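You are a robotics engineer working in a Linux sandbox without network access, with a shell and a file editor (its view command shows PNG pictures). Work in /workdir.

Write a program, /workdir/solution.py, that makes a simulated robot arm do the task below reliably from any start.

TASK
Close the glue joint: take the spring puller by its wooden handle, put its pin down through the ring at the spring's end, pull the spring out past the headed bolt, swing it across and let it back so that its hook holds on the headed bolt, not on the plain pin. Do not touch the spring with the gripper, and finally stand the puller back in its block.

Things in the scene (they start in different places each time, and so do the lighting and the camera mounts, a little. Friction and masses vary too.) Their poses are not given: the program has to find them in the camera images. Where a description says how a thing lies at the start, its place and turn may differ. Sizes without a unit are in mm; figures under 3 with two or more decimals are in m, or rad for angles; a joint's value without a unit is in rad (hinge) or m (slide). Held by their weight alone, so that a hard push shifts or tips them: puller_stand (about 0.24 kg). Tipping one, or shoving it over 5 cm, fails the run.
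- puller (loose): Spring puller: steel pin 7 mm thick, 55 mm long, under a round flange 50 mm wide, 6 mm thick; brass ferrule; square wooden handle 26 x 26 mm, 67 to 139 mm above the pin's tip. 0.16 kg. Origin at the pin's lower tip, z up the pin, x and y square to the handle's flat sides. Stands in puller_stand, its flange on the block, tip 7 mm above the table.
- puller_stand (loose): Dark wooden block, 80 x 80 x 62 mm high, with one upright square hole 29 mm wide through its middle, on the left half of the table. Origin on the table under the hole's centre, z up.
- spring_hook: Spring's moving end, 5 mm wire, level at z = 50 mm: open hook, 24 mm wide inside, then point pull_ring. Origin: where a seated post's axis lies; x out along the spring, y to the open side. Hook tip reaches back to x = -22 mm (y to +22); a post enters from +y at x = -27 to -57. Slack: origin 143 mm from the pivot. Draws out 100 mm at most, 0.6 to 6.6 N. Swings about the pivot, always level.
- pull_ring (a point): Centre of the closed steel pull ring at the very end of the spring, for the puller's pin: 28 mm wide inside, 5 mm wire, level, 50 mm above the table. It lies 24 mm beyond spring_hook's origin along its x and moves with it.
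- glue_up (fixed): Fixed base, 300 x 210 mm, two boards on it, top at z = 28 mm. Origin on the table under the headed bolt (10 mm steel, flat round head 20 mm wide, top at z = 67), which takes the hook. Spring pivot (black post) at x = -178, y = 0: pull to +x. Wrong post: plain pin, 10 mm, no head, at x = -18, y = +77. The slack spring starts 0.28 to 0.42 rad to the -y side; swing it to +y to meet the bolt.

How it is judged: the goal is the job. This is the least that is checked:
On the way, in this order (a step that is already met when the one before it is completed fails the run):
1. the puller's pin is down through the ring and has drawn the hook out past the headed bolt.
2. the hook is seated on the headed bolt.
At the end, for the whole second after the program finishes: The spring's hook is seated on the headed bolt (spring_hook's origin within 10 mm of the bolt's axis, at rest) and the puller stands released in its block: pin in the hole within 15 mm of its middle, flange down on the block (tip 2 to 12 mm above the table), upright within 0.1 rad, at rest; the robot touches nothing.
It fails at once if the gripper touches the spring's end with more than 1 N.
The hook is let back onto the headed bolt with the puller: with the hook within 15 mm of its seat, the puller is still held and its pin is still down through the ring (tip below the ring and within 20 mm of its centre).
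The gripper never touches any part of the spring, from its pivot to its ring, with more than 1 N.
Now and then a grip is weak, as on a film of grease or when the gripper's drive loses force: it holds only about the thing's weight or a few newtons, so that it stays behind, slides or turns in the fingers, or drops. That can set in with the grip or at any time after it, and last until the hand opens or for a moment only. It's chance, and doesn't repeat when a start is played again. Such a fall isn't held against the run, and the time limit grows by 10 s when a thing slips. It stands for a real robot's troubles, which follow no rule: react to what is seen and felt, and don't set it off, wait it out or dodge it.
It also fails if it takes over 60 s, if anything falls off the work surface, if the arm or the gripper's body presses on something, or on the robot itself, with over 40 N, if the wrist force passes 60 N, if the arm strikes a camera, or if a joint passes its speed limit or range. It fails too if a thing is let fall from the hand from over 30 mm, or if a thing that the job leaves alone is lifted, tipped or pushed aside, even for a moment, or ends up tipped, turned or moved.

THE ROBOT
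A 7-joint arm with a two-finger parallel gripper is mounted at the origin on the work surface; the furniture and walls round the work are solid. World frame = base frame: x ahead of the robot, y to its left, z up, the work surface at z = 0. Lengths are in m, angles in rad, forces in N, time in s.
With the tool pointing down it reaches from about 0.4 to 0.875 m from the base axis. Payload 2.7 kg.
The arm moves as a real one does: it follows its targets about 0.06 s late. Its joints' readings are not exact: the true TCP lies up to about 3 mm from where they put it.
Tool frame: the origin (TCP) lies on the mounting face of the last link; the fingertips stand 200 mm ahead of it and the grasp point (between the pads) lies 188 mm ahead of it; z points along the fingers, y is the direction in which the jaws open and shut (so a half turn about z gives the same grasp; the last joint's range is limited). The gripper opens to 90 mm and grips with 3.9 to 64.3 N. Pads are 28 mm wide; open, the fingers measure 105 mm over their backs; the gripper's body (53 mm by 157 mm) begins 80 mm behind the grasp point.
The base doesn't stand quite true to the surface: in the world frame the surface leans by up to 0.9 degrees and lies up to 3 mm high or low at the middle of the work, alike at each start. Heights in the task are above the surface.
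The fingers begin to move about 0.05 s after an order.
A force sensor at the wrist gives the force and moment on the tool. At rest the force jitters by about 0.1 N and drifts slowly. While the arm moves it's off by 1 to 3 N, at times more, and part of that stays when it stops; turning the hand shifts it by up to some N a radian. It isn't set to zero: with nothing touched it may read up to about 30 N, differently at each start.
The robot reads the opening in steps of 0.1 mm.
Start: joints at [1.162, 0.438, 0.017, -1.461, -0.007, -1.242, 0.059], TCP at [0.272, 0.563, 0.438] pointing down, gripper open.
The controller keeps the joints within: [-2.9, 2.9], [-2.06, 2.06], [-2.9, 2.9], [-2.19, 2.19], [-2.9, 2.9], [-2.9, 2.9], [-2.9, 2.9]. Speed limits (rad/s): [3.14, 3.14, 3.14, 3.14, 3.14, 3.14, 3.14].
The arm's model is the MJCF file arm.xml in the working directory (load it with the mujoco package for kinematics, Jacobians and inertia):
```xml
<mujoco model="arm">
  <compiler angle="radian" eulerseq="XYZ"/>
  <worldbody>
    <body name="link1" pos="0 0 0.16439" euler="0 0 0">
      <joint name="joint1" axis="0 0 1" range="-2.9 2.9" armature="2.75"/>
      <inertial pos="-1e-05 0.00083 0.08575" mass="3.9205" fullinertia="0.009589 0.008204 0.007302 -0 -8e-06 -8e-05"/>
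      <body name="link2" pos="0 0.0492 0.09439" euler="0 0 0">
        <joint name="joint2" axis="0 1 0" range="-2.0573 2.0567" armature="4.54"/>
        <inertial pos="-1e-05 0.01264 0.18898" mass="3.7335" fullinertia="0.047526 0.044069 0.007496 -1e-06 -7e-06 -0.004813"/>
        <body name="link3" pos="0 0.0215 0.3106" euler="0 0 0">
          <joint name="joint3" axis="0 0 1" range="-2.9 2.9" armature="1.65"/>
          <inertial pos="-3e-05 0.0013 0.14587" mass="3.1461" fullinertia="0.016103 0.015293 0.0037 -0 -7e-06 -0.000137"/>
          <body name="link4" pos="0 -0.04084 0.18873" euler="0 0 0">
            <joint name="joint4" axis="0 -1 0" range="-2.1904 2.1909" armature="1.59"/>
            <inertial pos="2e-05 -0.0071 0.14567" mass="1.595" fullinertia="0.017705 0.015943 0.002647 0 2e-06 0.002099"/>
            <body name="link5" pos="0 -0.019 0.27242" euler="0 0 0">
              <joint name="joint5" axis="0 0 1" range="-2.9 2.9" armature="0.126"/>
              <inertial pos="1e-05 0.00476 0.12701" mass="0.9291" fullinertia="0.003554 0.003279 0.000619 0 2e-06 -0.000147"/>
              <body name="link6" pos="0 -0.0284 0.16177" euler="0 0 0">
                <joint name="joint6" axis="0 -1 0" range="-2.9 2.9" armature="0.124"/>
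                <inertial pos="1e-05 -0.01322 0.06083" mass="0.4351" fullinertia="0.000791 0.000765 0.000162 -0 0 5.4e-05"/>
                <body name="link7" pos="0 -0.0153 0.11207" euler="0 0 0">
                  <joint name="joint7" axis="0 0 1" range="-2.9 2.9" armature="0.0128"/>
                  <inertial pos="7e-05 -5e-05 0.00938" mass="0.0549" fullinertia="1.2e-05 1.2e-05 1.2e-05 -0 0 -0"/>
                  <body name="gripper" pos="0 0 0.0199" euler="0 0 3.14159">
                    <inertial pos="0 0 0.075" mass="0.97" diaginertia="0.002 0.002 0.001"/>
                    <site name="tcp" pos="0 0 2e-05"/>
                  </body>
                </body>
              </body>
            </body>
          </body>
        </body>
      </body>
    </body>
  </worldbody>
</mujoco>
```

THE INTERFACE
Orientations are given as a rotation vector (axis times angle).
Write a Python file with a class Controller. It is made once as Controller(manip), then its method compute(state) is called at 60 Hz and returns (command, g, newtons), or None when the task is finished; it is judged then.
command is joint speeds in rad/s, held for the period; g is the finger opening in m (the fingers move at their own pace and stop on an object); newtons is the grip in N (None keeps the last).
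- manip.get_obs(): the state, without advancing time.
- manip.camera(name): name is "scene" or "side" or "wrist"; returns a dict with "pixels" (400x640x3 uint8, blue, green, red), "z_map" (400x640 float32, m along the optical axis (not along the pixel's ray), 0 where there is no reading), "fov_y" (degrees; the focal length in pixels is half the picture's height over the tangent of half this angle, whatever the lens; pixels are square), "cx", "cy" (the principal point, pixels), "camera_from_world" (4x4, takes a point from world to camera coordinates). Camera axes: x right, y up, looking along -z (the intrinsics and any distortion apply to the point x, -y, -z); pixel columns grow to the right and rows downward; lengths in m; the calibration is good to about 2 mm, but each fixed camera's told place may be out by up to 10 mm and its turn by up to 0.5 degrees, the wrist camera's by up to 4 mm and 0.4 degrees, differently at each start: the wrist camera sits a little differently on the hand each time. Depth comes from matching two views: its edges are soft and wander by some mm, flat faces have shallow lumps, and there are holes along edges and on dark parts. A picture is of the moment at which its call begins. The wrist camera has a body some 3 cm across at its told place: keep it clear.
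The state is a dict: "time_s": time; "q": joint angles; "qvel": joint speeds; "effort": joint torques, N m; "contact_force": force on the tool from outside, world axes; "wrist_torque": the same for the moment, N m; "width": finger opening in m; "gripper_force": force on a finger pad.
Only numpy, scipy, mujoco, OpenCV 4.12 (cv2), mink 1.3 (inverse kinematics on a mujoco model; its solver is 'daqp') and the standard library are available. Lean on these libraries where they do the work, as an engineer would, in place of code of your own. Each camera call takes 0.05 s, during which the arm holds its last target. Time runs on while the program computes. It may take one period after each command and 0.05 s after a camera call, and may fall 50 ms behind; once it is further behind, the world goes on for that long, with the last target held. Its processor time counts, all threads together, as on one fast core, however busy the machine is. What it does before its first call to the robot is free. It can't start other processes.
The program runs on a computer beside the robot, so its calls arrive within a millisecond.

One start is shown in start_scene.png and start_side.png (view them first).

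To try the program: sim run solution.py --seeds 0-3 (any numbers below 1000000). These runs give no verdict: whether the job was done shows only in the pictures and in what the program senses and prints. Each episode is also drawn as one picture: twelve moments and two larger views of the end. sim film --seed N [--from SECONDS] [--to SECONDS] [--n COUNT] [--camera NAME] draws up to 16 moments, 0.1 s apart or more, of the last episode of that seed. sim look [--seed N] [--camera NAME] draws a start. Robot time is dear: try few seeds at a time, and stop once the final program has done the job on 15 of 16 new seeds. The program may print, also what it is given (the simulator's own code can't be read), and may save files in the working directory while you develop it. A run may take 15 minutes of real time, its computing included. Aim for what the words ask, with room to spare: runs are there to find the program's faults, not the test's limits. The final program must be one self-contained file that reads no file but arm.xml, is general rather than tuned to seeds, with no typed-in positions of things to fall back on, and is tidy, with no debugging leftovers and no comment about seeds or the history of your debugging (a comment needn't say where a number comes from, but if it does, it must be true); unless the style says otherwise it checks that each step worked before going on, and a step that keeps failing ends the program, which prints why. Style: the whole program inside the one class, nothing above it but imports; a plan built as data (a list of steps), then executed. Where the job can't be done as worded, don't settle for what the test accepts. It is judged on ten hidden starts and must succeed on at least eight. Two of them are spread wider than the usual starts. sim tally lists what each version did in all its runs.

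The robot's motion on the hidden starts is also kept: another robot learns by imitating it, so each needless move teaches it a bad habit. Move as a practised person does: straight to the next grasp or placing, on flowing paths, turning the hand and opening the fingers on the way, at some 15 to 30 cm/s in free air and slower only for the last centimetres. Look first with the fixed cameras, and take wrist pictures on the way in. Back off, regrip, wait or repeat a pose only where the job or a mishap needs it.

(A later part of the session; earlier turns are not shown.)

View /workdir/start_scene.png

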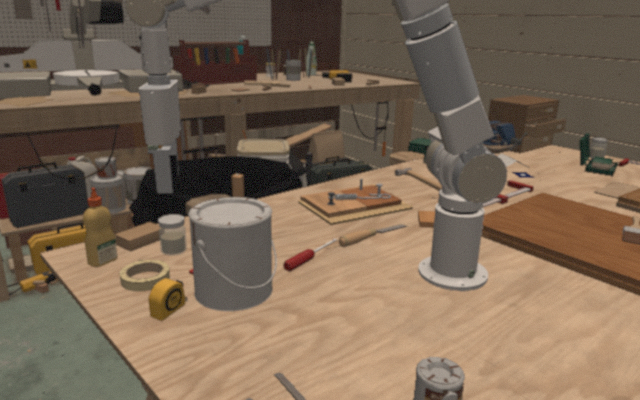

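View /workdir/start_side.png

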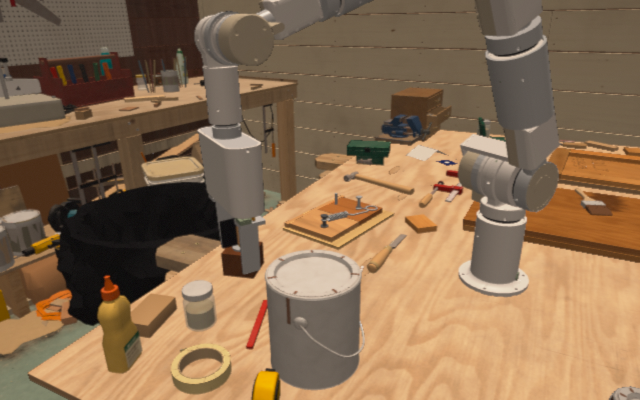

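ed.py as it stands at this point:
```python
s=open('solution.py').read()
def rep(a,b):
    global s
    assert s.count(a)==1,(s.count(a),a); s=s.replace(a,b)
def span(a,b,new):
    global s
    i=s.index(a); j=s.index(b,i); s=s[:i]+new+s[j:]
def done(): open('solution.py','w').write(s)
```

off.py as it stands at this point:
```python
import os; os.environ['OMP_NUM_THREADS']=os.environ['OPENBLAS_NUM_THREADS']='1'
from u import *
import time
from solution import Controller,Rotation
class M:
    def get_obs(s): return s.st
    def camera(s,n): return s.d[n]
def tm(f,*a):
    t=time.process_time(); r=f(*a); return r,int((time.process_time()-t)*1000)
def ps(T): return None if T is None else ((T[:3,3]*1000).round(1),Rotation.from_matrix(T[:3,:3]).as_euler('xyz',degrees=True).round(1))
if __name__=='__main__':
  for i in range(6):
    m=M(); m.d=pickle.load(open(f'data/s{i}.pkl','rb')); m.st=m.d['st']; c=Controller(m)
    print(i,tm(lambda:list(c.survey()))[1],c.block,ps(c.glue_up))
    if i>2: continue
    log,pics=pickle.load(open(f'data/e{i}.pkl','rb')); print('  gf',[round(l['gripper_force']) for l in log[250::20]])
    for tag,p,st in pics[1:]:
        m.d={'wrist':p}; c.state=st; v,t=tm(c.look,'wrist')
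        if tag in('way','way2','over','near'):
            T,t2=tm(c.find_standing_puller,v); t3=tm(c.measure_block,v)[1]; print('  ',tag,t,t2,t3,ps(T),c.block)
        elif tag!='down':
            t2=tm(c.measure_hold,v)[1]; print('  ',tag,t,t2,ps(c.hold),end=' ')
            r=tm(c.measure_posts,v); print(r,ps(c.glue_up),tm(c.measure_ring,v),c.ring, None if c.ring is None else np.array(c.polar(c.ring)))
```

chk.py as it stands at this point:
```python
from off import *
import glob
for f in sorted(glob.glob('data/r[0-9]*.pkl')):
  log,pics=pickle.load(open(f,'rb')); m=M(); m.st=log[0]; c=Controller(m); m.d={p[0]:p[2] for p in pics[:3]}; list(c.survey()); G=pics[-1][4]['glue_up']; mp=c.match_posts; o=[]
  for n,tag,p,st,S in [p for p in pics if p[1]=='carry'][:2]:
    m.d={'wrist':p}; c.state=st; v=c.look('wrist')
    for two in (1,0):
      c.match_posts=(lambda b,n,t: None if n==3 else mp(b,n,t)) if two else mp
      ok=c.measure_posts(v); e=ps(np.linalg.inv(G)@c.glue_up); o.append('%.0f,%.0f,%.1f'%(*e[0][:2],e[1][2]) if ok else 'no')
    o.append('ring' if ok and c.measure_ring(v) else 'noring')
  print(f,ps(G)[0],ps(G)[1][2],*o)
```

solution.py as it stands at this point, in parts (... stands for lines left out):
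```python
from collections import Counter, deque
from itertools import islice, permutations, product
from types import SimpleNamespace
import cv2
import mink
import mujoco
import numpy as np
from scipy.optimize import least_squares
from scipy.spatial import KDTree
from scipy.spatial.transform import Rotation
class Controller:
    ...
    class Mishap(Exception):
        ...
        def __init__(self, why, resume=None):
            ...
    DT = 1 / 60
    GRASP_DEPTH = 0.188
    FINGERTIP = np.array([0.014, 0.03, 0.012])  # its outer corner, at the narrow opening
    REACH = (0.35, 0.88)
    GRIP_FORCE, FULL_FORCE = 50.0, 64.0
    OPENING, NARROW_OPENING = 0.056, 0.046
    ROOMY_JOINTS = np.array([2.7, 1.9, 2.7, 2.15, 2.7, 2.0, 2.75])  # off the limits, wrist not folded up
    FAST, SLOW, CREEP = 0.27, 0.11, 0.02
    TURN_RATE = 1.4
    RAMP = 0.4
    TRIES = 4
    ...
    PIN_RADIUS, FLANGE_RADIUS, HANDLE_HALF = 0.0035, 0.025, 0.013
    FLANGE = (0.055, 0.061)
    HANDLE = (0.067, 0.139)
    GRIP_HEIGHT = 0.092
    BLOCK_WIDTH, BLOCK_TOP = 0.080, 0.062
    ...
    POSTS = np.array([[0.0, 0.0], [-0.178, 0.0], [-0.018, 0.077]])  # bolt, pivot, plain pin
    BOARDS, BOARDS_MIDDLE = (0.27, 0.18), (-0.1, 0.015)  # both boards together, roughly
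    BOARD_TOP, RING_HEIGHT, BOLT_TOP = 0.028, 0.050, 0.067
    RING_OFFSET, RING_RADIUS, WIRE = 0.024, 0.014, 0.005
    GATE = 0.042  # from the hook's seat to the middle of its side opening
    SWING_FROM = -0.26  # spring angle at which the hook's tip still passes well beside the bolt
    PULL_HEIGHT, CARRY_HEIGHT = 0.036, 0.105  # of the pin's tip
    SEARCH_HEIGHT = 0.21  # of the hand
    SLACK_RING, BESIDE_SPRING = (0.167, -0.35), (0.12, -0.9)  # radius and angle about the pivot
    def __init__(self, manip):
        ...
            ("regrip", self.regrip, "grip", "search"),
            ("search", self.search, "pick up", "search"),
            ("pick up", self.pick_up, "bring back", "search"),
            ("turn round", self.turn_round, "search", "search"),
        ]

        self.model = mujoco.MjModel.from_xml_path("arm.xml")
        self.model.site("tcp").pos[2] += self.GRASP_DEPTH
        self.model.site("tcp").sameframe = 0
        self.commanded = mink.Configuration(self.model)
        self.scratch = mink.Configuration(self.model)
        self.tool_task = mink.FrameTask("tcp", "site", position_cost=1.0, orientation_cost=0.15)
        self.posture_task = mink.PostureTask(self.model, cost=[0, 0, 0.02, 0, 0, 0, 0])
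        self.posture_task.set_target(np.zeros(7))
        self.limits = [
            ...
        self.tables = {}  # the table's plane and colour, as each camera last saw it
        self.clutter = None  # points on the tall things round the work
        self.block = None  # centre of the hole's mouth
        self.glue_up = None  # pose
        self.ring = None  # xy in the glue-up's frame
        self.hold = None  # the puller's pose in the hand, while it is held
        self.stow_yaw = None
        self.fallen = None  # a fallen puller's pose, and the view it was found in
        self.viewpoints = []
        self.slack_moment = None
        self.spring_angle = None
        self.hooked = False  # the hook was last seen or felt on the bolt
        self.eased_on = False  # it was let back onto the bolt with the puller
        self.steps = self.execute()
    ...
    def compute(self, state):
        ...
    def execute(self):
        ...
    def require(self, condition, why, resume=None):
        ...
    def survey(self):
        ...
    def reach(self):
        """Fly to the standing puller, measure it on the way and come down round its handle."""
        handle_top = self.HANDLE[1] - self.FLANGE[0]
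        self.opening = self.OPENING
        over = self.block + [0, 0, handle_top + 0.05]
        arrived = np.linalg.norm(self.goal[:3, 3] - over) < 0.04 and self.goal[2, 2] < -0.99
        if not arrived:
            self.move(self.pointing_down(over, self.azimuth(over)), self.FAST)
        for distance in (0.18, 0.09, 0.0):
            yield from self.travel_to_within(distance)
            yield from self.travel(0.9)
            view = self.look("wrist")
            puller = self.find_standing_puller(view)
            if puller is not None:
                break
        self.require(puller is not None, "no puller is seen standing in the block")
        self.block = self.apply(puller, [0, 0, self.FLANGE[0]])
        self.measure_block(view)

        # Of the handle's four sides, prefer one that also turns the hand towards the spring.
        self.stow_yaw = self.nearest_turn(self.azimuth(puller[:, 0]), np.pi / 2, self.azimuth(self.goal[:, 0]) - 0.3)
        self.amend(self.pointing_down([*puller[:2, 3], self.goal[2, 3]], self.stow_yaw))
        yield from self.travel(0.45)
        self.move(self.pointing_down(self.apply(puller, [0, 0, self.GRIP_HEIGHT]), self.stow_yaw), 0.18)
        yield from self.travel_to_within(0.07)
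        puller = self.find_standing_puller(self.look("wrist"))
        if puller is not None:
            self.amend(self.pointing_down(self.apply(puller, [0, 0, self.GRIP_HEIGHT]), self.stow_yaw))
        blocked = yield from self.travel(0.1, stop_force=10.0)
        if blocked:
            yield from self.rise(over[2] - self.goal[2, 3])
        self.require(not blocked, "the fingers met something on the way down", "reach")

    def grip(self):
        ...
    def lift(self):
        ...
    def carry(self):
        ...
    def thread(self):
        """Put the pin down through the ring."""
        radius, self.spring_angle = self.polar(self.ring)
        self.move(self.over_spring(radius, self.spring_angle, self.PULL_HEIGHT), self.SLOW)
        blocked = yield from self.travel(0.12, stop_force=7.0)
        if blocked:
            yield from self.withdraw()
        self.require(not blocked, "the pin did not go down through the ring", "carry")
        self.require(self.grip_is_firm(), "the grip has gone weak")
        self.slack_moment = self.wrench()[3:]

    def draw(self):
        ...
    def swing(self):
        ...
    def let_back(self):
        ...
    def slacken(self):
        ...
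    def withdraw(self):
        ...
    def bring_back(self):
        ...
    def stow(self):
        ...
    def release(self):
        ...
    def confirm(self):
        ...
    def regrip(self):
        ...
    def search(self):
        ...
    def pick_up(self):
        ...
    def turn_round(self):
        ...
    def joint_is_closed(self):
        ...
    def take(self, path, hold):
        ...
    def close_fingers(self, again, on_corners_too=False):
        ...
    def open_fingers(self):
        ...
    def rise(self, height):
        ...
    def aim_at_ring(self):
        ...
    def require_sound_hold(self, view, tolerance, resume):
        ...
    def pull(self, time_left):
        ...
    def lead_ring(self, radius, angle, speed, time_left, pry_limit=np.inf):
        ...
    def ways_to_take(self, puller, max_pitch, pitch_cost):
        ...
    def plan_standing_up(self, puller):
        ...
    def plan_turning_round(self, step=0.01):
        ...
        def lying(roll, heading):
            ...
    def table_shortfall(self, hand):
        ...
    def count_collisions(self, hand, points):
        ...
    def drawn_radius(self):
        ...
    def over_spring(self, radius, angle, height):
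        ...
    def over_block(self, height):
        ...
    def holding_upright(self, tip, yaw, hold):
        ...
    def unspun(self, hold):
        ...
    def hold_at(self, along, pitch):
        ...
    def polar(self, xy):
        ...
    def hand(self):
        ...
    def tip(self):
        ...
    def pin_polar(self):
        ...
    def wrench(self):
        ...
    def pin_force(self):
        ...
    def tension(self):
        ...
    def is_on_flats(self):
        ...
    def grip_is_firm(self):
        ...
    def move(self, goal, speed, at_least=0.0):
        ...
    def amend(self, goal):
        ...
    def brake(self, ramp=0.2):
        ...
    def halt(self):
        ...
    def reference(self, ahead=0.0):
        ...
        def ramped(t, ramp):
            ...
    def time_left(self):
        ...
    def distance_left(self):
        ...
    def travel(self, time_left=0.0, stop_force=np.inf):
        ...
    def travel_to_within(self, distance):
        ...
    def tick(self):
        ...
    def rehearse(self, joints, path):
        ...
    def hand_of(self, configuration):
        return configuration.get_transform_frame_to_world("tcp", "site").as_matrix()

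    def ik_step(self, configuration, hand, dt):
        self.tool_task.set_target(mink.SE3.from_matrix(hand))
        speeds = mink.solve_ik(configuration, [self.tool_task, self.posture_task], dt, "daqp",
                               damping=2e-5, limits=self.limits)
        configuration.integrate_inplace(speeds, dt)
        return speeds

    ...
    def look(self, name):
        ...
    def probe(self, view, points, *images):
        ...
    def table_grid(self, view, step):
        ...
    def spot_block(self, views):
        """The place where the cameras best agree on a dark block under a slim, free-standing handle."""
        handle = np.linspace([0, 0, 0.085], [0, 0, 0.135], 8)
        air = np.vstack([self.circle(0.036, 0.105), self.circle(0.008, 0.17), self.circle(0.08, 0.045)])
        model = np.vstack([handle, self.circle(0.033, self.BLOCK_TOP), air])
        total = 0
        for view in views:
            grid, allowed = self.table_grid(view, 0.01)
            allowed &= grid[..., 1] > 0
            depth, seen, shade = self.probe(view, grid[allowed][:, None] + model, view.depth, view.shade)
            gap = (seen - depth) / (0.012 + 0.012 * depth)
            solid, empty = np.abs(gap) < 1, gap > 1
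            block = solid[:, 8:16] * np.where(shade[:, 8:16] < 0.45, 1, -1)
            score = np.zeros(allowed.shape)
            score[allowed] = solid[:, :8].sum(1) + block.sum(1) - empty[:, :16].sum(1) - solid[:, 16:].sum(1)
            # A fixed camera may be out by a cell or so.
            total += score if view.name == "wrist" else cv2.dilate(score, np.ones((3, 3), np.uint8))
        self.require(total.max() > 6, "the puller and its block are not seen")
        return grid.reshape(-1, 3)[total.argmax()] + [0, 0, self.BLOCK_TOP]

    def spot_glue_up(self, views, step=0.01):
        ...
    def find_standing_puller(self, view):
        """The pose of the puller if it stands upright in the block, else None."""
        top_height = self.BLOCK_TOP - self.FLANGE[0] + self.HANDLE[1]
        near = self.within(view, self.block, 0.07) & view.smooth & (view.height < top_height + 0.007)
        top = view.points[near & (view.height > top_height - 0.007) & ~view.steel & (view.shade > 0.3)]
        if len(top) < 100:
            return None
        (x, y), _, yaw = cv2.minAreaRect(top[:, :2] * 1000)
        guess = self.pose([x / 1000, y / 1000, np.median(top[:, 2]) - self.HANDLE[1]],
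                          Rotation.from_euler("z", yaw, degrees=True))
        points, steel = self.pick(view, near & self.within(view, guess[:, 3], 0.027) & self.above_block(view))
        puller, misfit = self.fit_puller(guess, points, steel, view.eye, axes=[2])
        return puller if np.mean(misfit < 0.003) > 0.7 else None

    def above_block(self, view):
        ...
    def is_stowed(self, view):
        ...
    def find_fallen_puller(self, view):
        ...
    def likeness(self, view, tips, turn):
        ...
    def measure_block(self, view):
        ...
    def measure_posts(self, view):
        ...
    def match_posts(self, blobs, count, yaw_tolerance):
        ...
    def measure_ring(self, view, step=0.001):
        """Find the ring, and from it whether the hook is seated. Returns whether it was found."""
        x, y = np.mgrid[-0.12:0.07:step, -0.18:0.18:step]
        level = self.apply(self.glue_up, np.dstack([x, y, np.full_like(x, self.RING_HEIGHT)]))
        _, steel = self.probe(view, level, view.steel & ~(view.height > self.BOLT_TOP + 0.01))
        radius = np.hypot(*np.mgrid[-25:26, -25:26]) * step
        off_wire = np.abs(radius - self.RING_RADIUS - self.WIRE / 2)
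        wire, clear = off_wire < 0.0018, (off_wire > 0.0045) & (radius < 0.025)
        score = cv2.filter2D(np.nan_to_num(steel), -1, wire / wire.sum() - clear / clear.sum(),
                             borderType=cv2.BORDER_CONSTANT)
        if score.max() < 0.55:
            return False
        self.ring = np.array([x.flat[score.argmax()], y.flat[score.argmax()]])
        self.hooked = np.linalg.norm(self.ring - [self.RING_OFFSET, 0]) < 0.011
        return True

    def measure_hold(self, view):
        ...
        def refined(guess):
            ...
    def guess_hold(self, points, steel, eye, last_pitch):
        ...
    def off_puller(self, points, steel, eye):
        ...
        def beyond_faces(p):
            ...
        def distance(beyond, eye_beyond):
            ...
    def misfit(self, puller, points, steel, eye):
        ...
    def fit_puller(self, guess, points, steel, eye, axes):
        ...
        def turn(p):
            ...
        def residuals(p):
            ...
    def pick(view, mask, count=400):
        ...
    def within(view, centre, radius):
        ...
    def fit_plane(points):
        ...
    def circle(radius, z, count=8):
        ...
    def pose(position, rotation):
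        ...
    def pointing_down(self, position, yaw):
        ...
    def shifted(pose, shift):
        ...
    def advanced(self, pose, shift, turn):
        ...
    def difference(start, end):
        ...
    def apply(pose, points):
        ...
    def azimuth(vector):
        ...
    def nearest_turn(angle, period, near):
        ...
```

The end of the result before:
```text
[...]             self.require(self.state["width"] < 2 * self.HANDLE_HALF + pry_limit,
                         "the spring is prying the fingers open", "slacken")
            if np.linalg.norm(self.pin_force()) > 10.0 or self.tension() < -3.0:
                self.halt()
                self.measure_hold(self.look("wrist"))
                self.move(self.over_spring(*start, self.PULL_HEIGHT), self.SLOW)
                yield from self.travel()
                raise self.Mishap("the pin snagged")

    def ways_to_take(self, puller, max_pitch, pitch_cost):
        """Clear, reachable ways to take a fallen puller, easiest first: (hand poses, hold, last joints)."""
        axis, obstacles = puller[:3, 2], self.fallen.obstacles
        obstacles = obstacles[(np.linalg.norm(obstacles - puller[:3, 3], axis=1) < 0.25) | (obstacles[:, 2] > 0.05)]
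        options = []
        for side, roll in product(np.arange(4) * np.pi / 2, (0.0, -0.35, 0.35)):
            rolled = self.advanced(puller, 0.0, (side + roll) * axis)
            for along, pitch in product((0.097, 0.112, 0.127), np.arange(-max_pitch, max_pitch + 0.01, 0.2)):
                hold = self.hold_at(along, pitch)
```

```bash
cd /workdir; python - <<'E'
from ed import *
rep(" & ~view.steel & (view.shade > 0.3)]","]")
rep('''"the pin did not go down through the ring", "carry")
        self.require(self.grip''','''"the pin did not go down through the ring", "carry")
        self.require(self.grip''')
rep("# a fallen puller's pose, and the view it was found in","# a fallen puller's pose, the view it was found in and the obstacles round it")
done()
E
cat > chk2.py <<'E'
from off import *
import glob,inspect,textwrap
src=textwrap.dedent(inspect.getsource(Controller.spot_block)).replace('    self.require(','    return total,grid\n    self.require('); exec(src)
for f in sorted(glob.glob('data/r[0-9]*.pkl')):
  log,pics=pickle.load(open(f,'rb')); m=M(); m.st=log[0]; c=Controller(m); m.d={p[0]:p[2] for p in pics[:3]}; V=[c.look(n) for n in m.d]; B=pics[-1][4]['block']; o=[]
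  for vs in (V,V[:2],V[:1],V[1:2]):
    t,g=spot_block(c,vs); d=np.linalg.norm(g[...,:2]-B[:2],axis=-1); o.append('%d/%d'%(t[d<.025].max(),t[d>.06].max()))
  print(f,(B*1000).round(),*o)
E
python chk2.py; cat solution.py hook.py > dev.py; sim run dev.py --seeds 12-15 | grep -v drawn
```

```text
data/r283107.pkl [601. 350.  60.] 28/8 20/7 8/5 12/2
data/r290737.pkl [531. 313.  58.] 23/10 10/9 7/6 3/3
data/r291303.pkl [612. 355.  59.] 25/10 20/10 8/7 12/3
data/r294880.pkl [545. 350.  58.] 22/7 8/6 5/4 7/3
data/r302994.pkl [479. 268.  59.] 20/11 10/11 4/7 6/4
data/r303061.pkl [428. 274.  57.] 22/6 12/5 5/4 7/1
data/r308198.pkl [497. 326.  58.] 23/6 9/6 6/4 3/2
data/r309661.pkl [606. 357.  54.] 27/5 20/5 7/5 13/1
data/r310031.pkl [499. 367.  60.] 25/11 11/11 5/9 7/2
data/r329356.pkl [517. 292.  57.] 17/10 5/10 3/8 2/2
data/r331877.pkl [502. 273.  55.] 21/14 8/13 6/8 2/5
data/r334284.pkl [540. 226.  59.] 20/9 9/8 5/5 4/3
seed 12: ran (18.17 s)
  peaks (forces smoothed over 0.04 s; joint_speed as a share of its limit): {'wrist_N': 6.79, 'joint_speed': 0.27}
  printed:
    2.6 s, 'lift': the grip has gone weak; going on from 'stow'
    Done: the hook is on the headed bolt and the puller stands in its block.
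    291722 gfmin 6 survey 0.0|reach 2.1|grip 2.5|stow 3.8|regrip 4.5|grip 4.8|lift 5.4|carry 7.6 ring[-22. -62.] hold[ 1.  0. 92.]|thread 8.5|draw 9.4 T=4.4|swing 10.3 T=5.6|let back 11.5 T=0.2|withdraw 12.0|bring back 14.4 ring[25.  0.] hold[ 1.  0. 92.]|stow 15.9|release 16.8|confirm 16.9
seed 13: ran (14.48 s, 0.05 s of it while the program computed)
  peaks (forces smoothed over 0.04 s; joint_speed as a share of its limit): {'wrist_N': 9.79, 'joint_speed': 0.18}
  printed:
    Done: the hook is on the headed bolt and the puller stands in its block.
    286299 gfmin 50 survey 0.0|reach 2.5|grip 2.9|lift 3.5|carry 4.8 ring[-23. -67.] hold[-0.  0. 94.]|thread 5.7|draw 6.6 T=4.6|swing 7.6 T=5.6|let back 8.7 T=0.0|withdraw 9.2|bring back 10.8 ring[26.  0.] hold[-0.  3. 94.]|stow 12.2|release 13.1|confirm 13.2
seed 14: ran (17.82 s, 0.05 s of it while the program computed)
  peaks (forces smoothed over 0.04 s; joint_speed as a share of its limit): {'wrist_N': 14.8, 'joint_speed': 0.22}
  printed:
    2.9 s, 'lift': the grip has gone weak; going on from 'stow'
    Done: the hook is on the headed bolt and the puller stands in its block.
    325522 gfmin 6 survey 0.0|reach 2.4|grip 2.8|stow 4.1|regrip 4.8|grip 5.1|lift 5.7|carry 7.6 ring[-19. -56.] hold[-1.  1. 92.]|thread 8.5|draw 9.4 T=4.4|swing 10.3 T=5.6|let back 11.4 T=0.1|withdraw 11.9|bring back 14.1 ring[26.  0.] hold[-0.  1. 92.]|stow 15.6|release 16.4|confirm 16.5
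seed 15: ran (14.3 s, 0.05 s of it while the program computed)
  peaks (forces smoothed over 0.04 s; joint_speed as a share of its limit): {'wrist_N': 9.14, 'joint_speed': 0.37}
  printed:
    Done: the hook is on the headed bolt and the puller stands in its block.
    287692 gfmin 50 survey 0.0|reach 2.5|grip 2.9|lift 3.4|carry 4.8 ring[-18. -58.] hold[-2.  0. 93.]|thread 5.7|draw 6.6 T=4.3|swing 7.5 T=5.3|let back 8.6 T=0.2|withdraw 9.1|bring back 10.6 ring[22.  0.] hold[-2. -3. 93.]|stow 12.1|release 12.9|confirm 13.0
4 run
```

```bash
cd /workdir; python - <<'E'
from ed import *
rep('''        self.require(puller is not None, "no puller is seen standing in the block")''','''        first_try = self.stow_yaw is None
        self.require(puller is not None, "no puller is seen standing in the block", "survey" if first_try else "search")''')
rep("self.BLOCK_TOP), air])","self.BLOCK_TOP), self.circle(0.05, -0.005), air])")
rep("empty[:, :16].sum(1) - solid[:, 16:]","empty[:, :24].sum(1) - solid[:, 24:]")
rep("agree on a dark block under a slim, free-standing handle","agree on a dark block on the table, under a slim handle")
done()
E
sed -i "s|o.append('%d/%d'%(t\[d<.025\].max(),t\[d>.06\].max()))|o.append('%d/%d%s'%(t[d<.025].max(),t[d>.06].max(),g[d>.06][t[d>.06].argmax()][:2]))|" chk2.py; python chk2.py; python show.py 287692 0 14 0 13 9 | cut -c1-62
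```

View /workdir/pics/z287692.png

```text
data/r283107.pkl [601. 350.  60.] 28/8[0.49 0.68] 20/7[0.46 0.66] 8/5[0.46 0.66] 12/2[0.45 0.69]
data/r286299.pkl [473. 247.  62.] 28/9[0.49 0.69] 17/9[0.47 0.67] 7/6[0.47 0.67] 10/3[0.46 0.65]
data/r287692.pkl [541. 298.  61.] 20/8[0.49 0.67] 7/8[0.47 0.67] 6/6[0.47 0.65] 2/4[0.47 0.68]
data/r290737.pkl [531. 313.  58.] 23/10[0.49 0.68] 10/9[0.48 0.68] 7/6[0.47 0.68] 3/3[0.42 0.34]
data/r291303.pkl [612. 355.  59.] 25/10[0.47 0.7 ] 20/10[0.46 0.68] 8/7[0.46 0.68] 12/3[0.45 0.7 ]
data/r291722.pkl [521. 412.  62.] 32/11[0.49 0.69] 19/10[0.47 0.68] 6/7[0.47 0.67] 13/3[0.47 0.68]
data/r294880.pkl [545. 350.  58.] 22/7[0.49 0.69] 8/6[0.47 0.69] 5/4[0.46 0.66] 7/3[0.47 0.69]
data/r302994.pkl [479. 268.  59.] 20/11[0.49 0.67] 10/11[0.47 0.67] 4/7[0.47 0.66] 6/4[0.47 0.67]
data/r303061.pkl [428. 274.  57.] 22/6[0.49 0.67] 12/5[0.48 0.66] 5/4[0.46 0.66] 7/1[0.12 0.43]
data/r308198.pkl [497. 326.  58.] 23/6[0.48 0.69] 9/6[0.48 0.66] 6/4[0.46 0.66] 3/2[0.48 0.65]
data/r309661.pkl [606. 357.  54.] 27/5[0.47 0.69] 20/5[0.45 0.68] 7/5[0.45 0.67] 13/1[0.24 0.51]
data/r310031.pkl [499. 367.  60.] 25/11[0.48 0.7 ] 11/11[0.46 0.69] 5/9[0.46 0.68] 7/2[0.44 0.38]
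data/r325522.pkl [406. 248.  61.] 18/5[0.48 0.7 ] 18/5[0.48 0.68] 9/3[0.47 0.67] 9/2[0.13 0.41]
data/r329356.pkl [517. 292.  57.] 17/10[0.49 0.68] 5/10[0.48 0.67] 3/8[0.48 0.67] 2/2[0.47 0.68]
data/r331877.pkl [502. 273.  55.] 21/14[0.49 0.69] 8/13[0.48 0.68] 6/8[0.48 0.67] 2/5[0.47 0.68]
data/r334284.pkl [540. 226.  59.] 20/9[0.49 0.68] 9/8[0.47 0.68] 5/5[0.47 0.67] 4/3[0.46 0.69]
0.00 survey     [272. 562. 249.] v0.00 r462 th-2.41 [0. 0. 0.]
0.35 reach      [272. 562. 250.] v0.00 r461 th-2.41 [ 0.   0.1
0.50 reach      [279. 557. 249.] v0.06 r454 th-2.41 [-1.4  2.7
0.65 reach      [303. 532. 243.] v0.23 r420 th-2.43 [1.3 2.  1
0.80 reach      [332. 502. 238.] v0.28 r379 th-2.46 [-1.1  1.2
0.95 reach      [361. 474. 232.] v0.27 r340 th-2.49 [0.7 0.4 0
1.10 reach      [389. 445. 226.] v0.27 r302 th-2.53 [0.9 0.9 1
1.30 reach      [418. 416. 222.] v0.21 r264 th-2.58 [-1.2  2.1
1.45 reach      [447. 387. 219.] v0.27 r227 th-2.65 [-1.2 -0. 
1.60 reach      [476. 355. 212.] v0.29 r188 th-2.74 [ 2.9 -1.9
1.75 reach      [508. 326. 205.] v0.29 r154 th-2.90 [1.3 1.4 0
1.90 reach      [533. 303. 191.] v0.25 r132 th-3.08 [ 0.2 -0.6
2.10 reach      [544. 298. 167.] v0.14 r128 th3.10 [-1.7  0.3 
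2.25 reach      [545. 298. 140.] v0.18 r128 th3.10 [-0.3 -0.7 
2.40 reach      [545. 298. 114.] v0.17 r128 th3.10 [-0.  -0.5 
2.55 grip       [544. 297. 101.] v0.09 r128 th3.10 [-0.7 -0.5 
2.70 grip       [544. 298.  99.] v0.01 r128 th3.10 [-0.1 -0.  
2.85 grip       [544. 298. 100.] v0.00 r128 th3.10 [ 0.1  1.2 
3.00 lift       [544. 297.  99.] v0.00 r128 th3.10 [-0.1 -0.3 
3.15 lift       [541. 295. 101.] v0.03 r125 th3.12 [-0.7 -0.7 
3.30 lift       [540. 295. 127.] v0.17 r125 th3.13 [ 0.6 -0.2 
3.50 carry      [543. 297. 168.] v0.21 r127 th3.11 [ 1.4  0.4 
3.65 carry      [541. 295. 189.] v0.14 r124 th3.13 [-1.1  1.8 
3.80 carry      [537. 279. 205.] v0.15 r108 th3.14 [-0.7  1.1 
3.95 carry      [521. 243. 205.] v0.26 r71 th-3.01 [-0.3 -0.9 
4.15 carry      [503. 200. 205.] v0.23 r32 th-2.47 [-0.5  1.8 
4.30 carry      [491. 169. 204.] v0.23 r27 th-1.27 [-1.2 -1.1 
4.45 carry      [476. 133. 203.] v0.26 r58 th-0.65 [ 0.7 -0.8 
4.65 carry      [464.  98. 202.] v0.18 r92 th-0.47 [ 2.   1.1 
4.80 thread     [449.  64. 201.] v0.25 r128 th-0.40 [ 2.2  0.7
4.95 thread     [439.  37. 199.] v0.20 r157 th-0.36 [ 1.4 -2.2
5.10 thread     [435.  25. 193.] v0.09 r169 th-0.35 [-1.  -1.6
5.25 thread     [435.  25. 179.] v0.10 r170 th-0.34 [ 0.5 -0.9
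5.40 thread     [434.  24. 160.] v0.13 r170 th-0.35 [ 1.  -0.7
5.55 thread     [433.  24. 143.] v0.11 r171 th-0.35 [ 0.   0.2
5.70 draw       [433.  24. 132.] v0.07 r171 th-0.35 [ 0.  -0.4
5.85 draw       [433.  24. 129.] v0.02 r171 th-0.35 [-0.5 -0.4
6.00 draw       [431.  19. 128.] v0.04 r176 th-0.34 [-1.   1.8
6.15 draw       [427.   5. 127.] v0.10 r191 th-0.32 [ 1.   1.1
6.30 draw       [423. -12. 127.] v0.11 r207 th-0.30 [ 0.7  1.4
6.45 draw       [419. -28. 128.] v0.11 r223 th-0.28 [ 1.6  1.7
6.60 swing      [416. -44. 128.] v0.11 r239 th-0.27 [ 1.5  3.5
6.80 swing      [413. -55. 128.] v0.06 r250 th-0.26 [ 1.5  4.3
6.95 swing      [415. -60. 129.] v0.04 r254 th-0.24 [-0.3  5.6
7.10 swing      [430. -64. 130.] v0.10 r253 th-0.18 [ 2.1  4.7
7.25 swing      [446. -69. 130.] v0.11 r252 th-0.12 [ 1.6  3.9
7.40 swing      [461. -74. 130.] v0.11 r253 th-0.06 [ 1.7  4.1
7.60 let back   [471. -77. 130.] v0.05 r254 th-0.02 [ 0.5  4.5
7.75 let back   [474. -77. 129.] v0.02 r253 th-0.00 [ 0.4  3.9
7.90 let back   [475. -70. 129.] v0.05 r246 th-0.00 [ 0.8  2.7
8.05 let back   [478. -58. 129.] v0.08 r234 th-0.00 [-0.   3.7
8.20 let back   [480. -47. 129.] v0.08 r223 th-0.00 [ 0.5  2.8
8.35 let back   [481. -37. 129.] v0.07 r212 th-0.00 [-1.3  0.2
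8.50 let back   [483. -28. 129.] v0.06 r204 th-0.00 [ 0.3 -0. 
8.65 withdraw   [483. -25. 129.] v0.02 r201 th-0.00 [-0.1  0.3
8.80 withdraw   [482. -25. 130.] v0.01 r201 th-0.01 [ 0.2 -0.6
8.95 withdraw   [481. -26. 145.] v0.10 r201 th-0.01 [-0.7  0.4
9.15 bring back [484. -26. 181.] v0.18 r201 th-0.00 [ 1.   0.1
9.30 bring back [483. -24. 193.] v0.08 r200 th-0.01 [-0.1 -1.2
9.45 bring back [487.  -7. 199.] v0.13 r182 th-0.00 [-1.4 -0.3
9.60 bring back [493.  29. 202.] v0.25 r145 th-0.00 [-2.1 -2.3
9.80 bring back [501.  71. 202.] v0.21 r103 th-0.00 [ 1.4 -3.5
9.95 bring back [508. 109. 201.] v0.26 r64 th0.00 [ 2.1  1.2 -
10.10 bring back [515. 149. 201.] v0.27 r24 th0.04 [-1.  -1.5 
10.30 bring back [525. 198. 202.] v0.25 r27 th3.05 [-0.5  3.5 
10.45 bring back [530. 226. 201.] v0.19 r55 th3.10 [ 0.1 -2.  
10.60 stow       [538. 265. 201.] v0.27 r95 th3.10 [-0.6  1.6 
10.75 stow       [543. 290. 199.] v0.17 r121 th3.10 [ 0.2  1.1
10.90 stow       [545. 296. 190.] v0.07 r127 th3.10 [ 0.7  0.3
11.05 stow       [545. 296. 171.] v0.13 r127 th3.09 [-0.1  1.5
11.20 stow       [544. 296. 149.] v0.15 r126 th3.10 [ 0.2  1.1
11.35 stow       [544. 296. 129.] v0.13 r126 th3.10 [-0.5  0.1
11.50 stow       [543. 295. 113.] v0.11 r126 th3.10 [ 0.5 -0.2
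11.65 stow       [544. 295. 106.] v0.04 r125 th3.10 [-0.5  0.1
11.80 stow       [544. 295. 105.] v0.01 r126 th3.09 [ 0.4 -0.2
11.95 stow       [544. 295. 102.] v0.02 r126 th3.09 [-0.6 -0.2
12.10 release    [544. 295. 100.] v0.01 r126 th3.09 [-1.4 -0.5
12.25 release    [544. 295.  99.] v0.00 r126 th3.09 [-0.1 -0. 
12.40 release    [544. 295.  99.] v0.00 r126 th3.09 [-0.3 -0.1
12.55 release    [541. 293. 110.] v0.08 r123 th3.12 [ 0.4 -1.3
12.70 release    [542. 294. 146.] v0.24 r124 th3.12 [ 0.2  1.2
12.85 release    [543. 294. 176.] v0.20 r125 th3.11 [0.2 0.3 0
```

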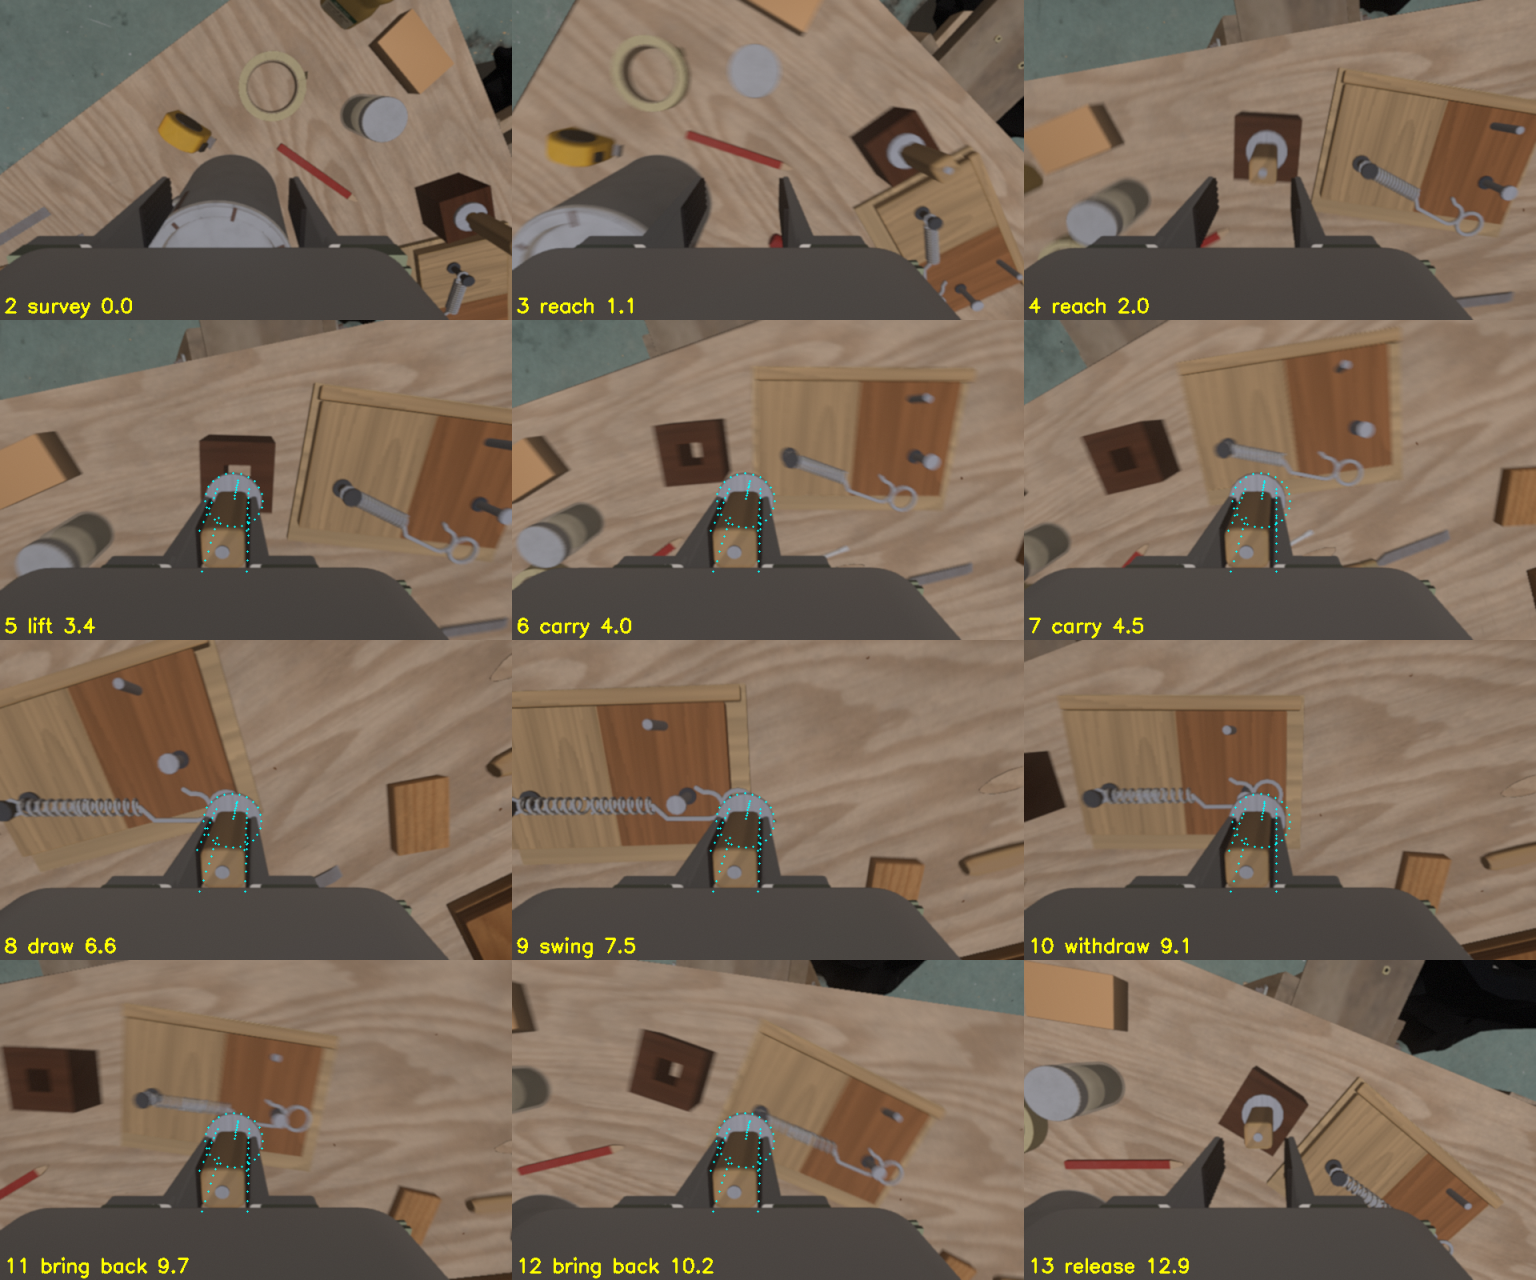

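```bash
cd /workdir; python - <<'E'
from ed import *
rep("self.circle(0.05, -0.005), air])","air])")
rep("empty[:, :24].sum(1) - solid[:, 24:]","empty[:, :16].sum(1) - solid[:, 16:]")
rep("agree on a dark block on the table, under a slim handle","agree on a dark block under a slim, free-standing handle")
rep('''            block = solid[:, 8:16] * np.where(shade[:, 8:16] < 0.45, 1, -1)
''','''            block = np.where(shade < 0.45, solid, -1 * ((gap > -2.5) & (gap < 1)))[:, 8:16]
''')
rep("self.circle(0.008, 0.17)","self.circle(0.008, 0.16)")
rep('''        self.model.site("tcp").pos[2] += self.GRASP_DEPTH
''','''        # The arm is steered by the pin, so that at the edge of its reach the hand leans and the pin stays true.
        self.model.site("tcp").pos[2] += self.GRASP_DEPTH + self.GRIP_HEIGHT
''')
rep('''        return configuration.get_transform_frame_to_world("tcp", "site").as_matrix()
''','''        site = configuration.get_transform_frame_to_world("tcp", "site").as_matrix()
        return self.shifted(site, -self.GRIP_HEIGHT * site[:3, 2])
''')
rep("from_matrix(hand))","from_matrix(self.shifted(hand, self.GRIP_HEIGHT * hand[:3, 2])))")
done()
E
python chk2.py; python - <<'E'
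from off import *
import glob,inspect,textwrap
exec(textwrap.dedent(inspect.getsource(Controller.measure_ring)).replace('    if score.max() <','    return score.max(),score[np.hypot(x-x.flat[score.argmax()],y-y.flat[score.argmax()])>.012].max()\n    if score.max() <'))
exec(textwrap.dedent(inspect.getsource(Controller.spot_glue_up)).replace('    self.require(','    return score,cv2.filter2D(darkness, -1, halves).flat[cell]\n    self.require('))
for f in sorted(glob.glob('data/r[0-9]*.pkl')):
  log,pics=pickle.load(open(f,'rb')); m=M(); m.st=log[0]; c=Controller(m); m.d={p[0]:p[2] for p in pics[:3]}; o=['glue %.2f %.0f'%spot_glue_up(c,[c.look(n) for n in m.d])]; c.glue_up=pics[-1][4]['glue_up']
  for n,tag,p,st,S in [p for p in pics if p[1]=='carry'][:2]:
    m.d={'wrist':p}; c.state=st; o.append('%.2f/%.2f'%measure_ring(c,c.look('wrist')))
  print(f,*o)
c.hold=c.hold_at(.092,0)
for r in (.5,.42,.38,.35):
    H=c.pointing_down([r*.43,r*.9,.128],1)
    for i in range(60): v=c.ik_step(c.commanded,H,1/60)
    print(r,(c.hand_of(c.commanded)@c.hold-H@c.hold)[:3,3],c.hand_of(c.commanded)[:3,2],c.commanded.q)
E
```

```text
data/r283107.pkl [601. 350.  60.] 26/3[0.28 0.47] 19/2[0.48 0.65] 8/2[0.48 0.64] 11/1[0.53 0.33]
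data/r286299.pkl [473. 247.  62.] 27/2[0.47 0.69] 16/3[0.47 0.67] 7/2[0.47 0.67] 9/2[0.44 0.31]
data/r287692.pkl [541. 298.  61.] 20/3[0.47 0.65] 7/3[0.47 0.65] 6/4[0.47 0.65] 2/2[0.47 0.32]
data/r290737.pkl [531. 313.  58.] 22/6[0.49 0.68] 10/5[0.47 0.69] 7/4[0.47 0.68] 3/3[0.42 0.34]
data/r291303.pkl [612. 355.  59.] 24/10[0.47 0.7 ] 19/10[0.46 0.7 ] 8/7[0.46 0.68] 11/3[0.45 0.7 ]
data/r291722.pkl [521. 412.  62.] 32/6[0.49 0.69] 19/5[0.47 0.67] 6/4[0.47 0.67] 13/2[0.45 0.7 ]
data/r294880.pkl [545. 350.  58.] 22/1[0.28 0.47] 8/2[0.48 0.35] 5/1[0.41 0.39] 7/2[0.48 0.34]
data/r302994.pkl [479. 268.  59.] 20/8[0.49 0.69] 10/7[0.47 0.67] 4/5[0.47 0.67] 6/2[0.47 0.67]
data/r303061.pkl [428. 274.  57.] 20/3[0.28 0.47] 11/1[0.37 0.32] 5/2[0.47 0.66] 6/1[0.25 0.52]
data/r308198.pkl [497. 326.  58.] 22/3[0.48 0.69] 9/2[0.48 0.66] 6/2[0.46 0.66] 3/1[0.13 0.42]
data/r309661.pkl [606. 357.  54.] 25/3[0.46 0.7 ] 18/3[0.45 0.68] 6/3[0.45 0.67] 12/0[ 0.   -0.88]
data/r310031.pkl [499. 367.  60.] 23/5[0.46 0.7 ] 11/7[0.47 0.69] 5/5[0.47 0.67] 7/2[0.45 0.69]
data/r325522.pkl [406. 248.  61.] 17/1[0.28 0.47] 17/1[0.28 0.35] 9/1[0.28 0.35] 8/1[0.43 0.31]
data/r329356.pkl [517. 292.  57.] 16/2[0.28 0.47] 5/2[0.45 0.67] 3/2[0.48 0.67] 2/1[0.3  0.32]
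data/r331877.pkl [502. 273.  55.] 21/7[0.49 0.69] 8/7[0.48 0.68] 6/4[0.48 0.67] 2/3[0.47 0.68]
data/r334284.pkl [540. 226.  59.] 20/2[0.49 0.68] 9/3[0.5  0.28] 5/1[0.47 0.67] 4/3[0.5  0.28]
data/r283107.pkl glue 0.84 -60 0.94/0.53 0.95/0.51
data/r286299.pkl glue 0.82 -88 0.91/0.46 0.92/0.46
data/r287692.pkl glue 0.78 -60 0.65/0.46 0.69/0.45
data/r290737.pkl glue 0.89 -80 0.87/0.46 0.89/0.48
data/r291303.pkl glue 0.89 -53 0.56/0.48 0.90/0.45
data/r291722.pkl glue 0.94 -43 0.92/0.48 0.90/0.50
data/r294880.pkl glue 0.79 -52 0.92/0.47 0.91/0.48
data/r302994.pkl glue 0.88 -96 0.91/0.50 0.94/0.49
data/r303061.pkl glue 0.79 -33 0.95/0.52 0.95/0.50
data/r308198.pkl glue 0.80 -72 0.88/0.46 0.92/0.48
data/r309661.pkl glue 0.81 -35 0.94/0.49 0.93/0.47
data/r310031.pkl glue 0.85 -105 0.95/0.50 0.94/0.49
data/r325522.pkl glue 0.92 -76 0.94/0.51 0.93/0.50
data/r329356.pkl glue 0.92 -94 0.80/0.49 0.91/0.47
data/r331877.pkl glue 0.91 -80 0.90/0.47 0.90/0.45
data/r334284.pkl glue 0.95 -59 0.94/0.50 0.93/0.48
0.5 [ 0. -0.  0.] [-0. -0. -1.] [ 1.191   0.3409  0.     -1.9349  0.     -0.8658  0.191 ]
0.42 [-0. -0.  0.] [-0. -0. -1.] [ 1.2036  0.2081 -0.     -2.1235  0.     -0.8101  0.2036]
0.38 [0.0005 0.0009 0.0005] [-0.0108 -0.016  -0.9998] [ 1.3808  0.1867 -0.1914 -2.1604  0.0541 -0.8174  0.155 ]
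0.35 [0.0011 0.0023 0.0011] [-0.0254 -0.0381 -0.999 ] [ 1.6062  0.2078 -0.4354 -2.1604  0.1289 -0.8416  0.0888]
```

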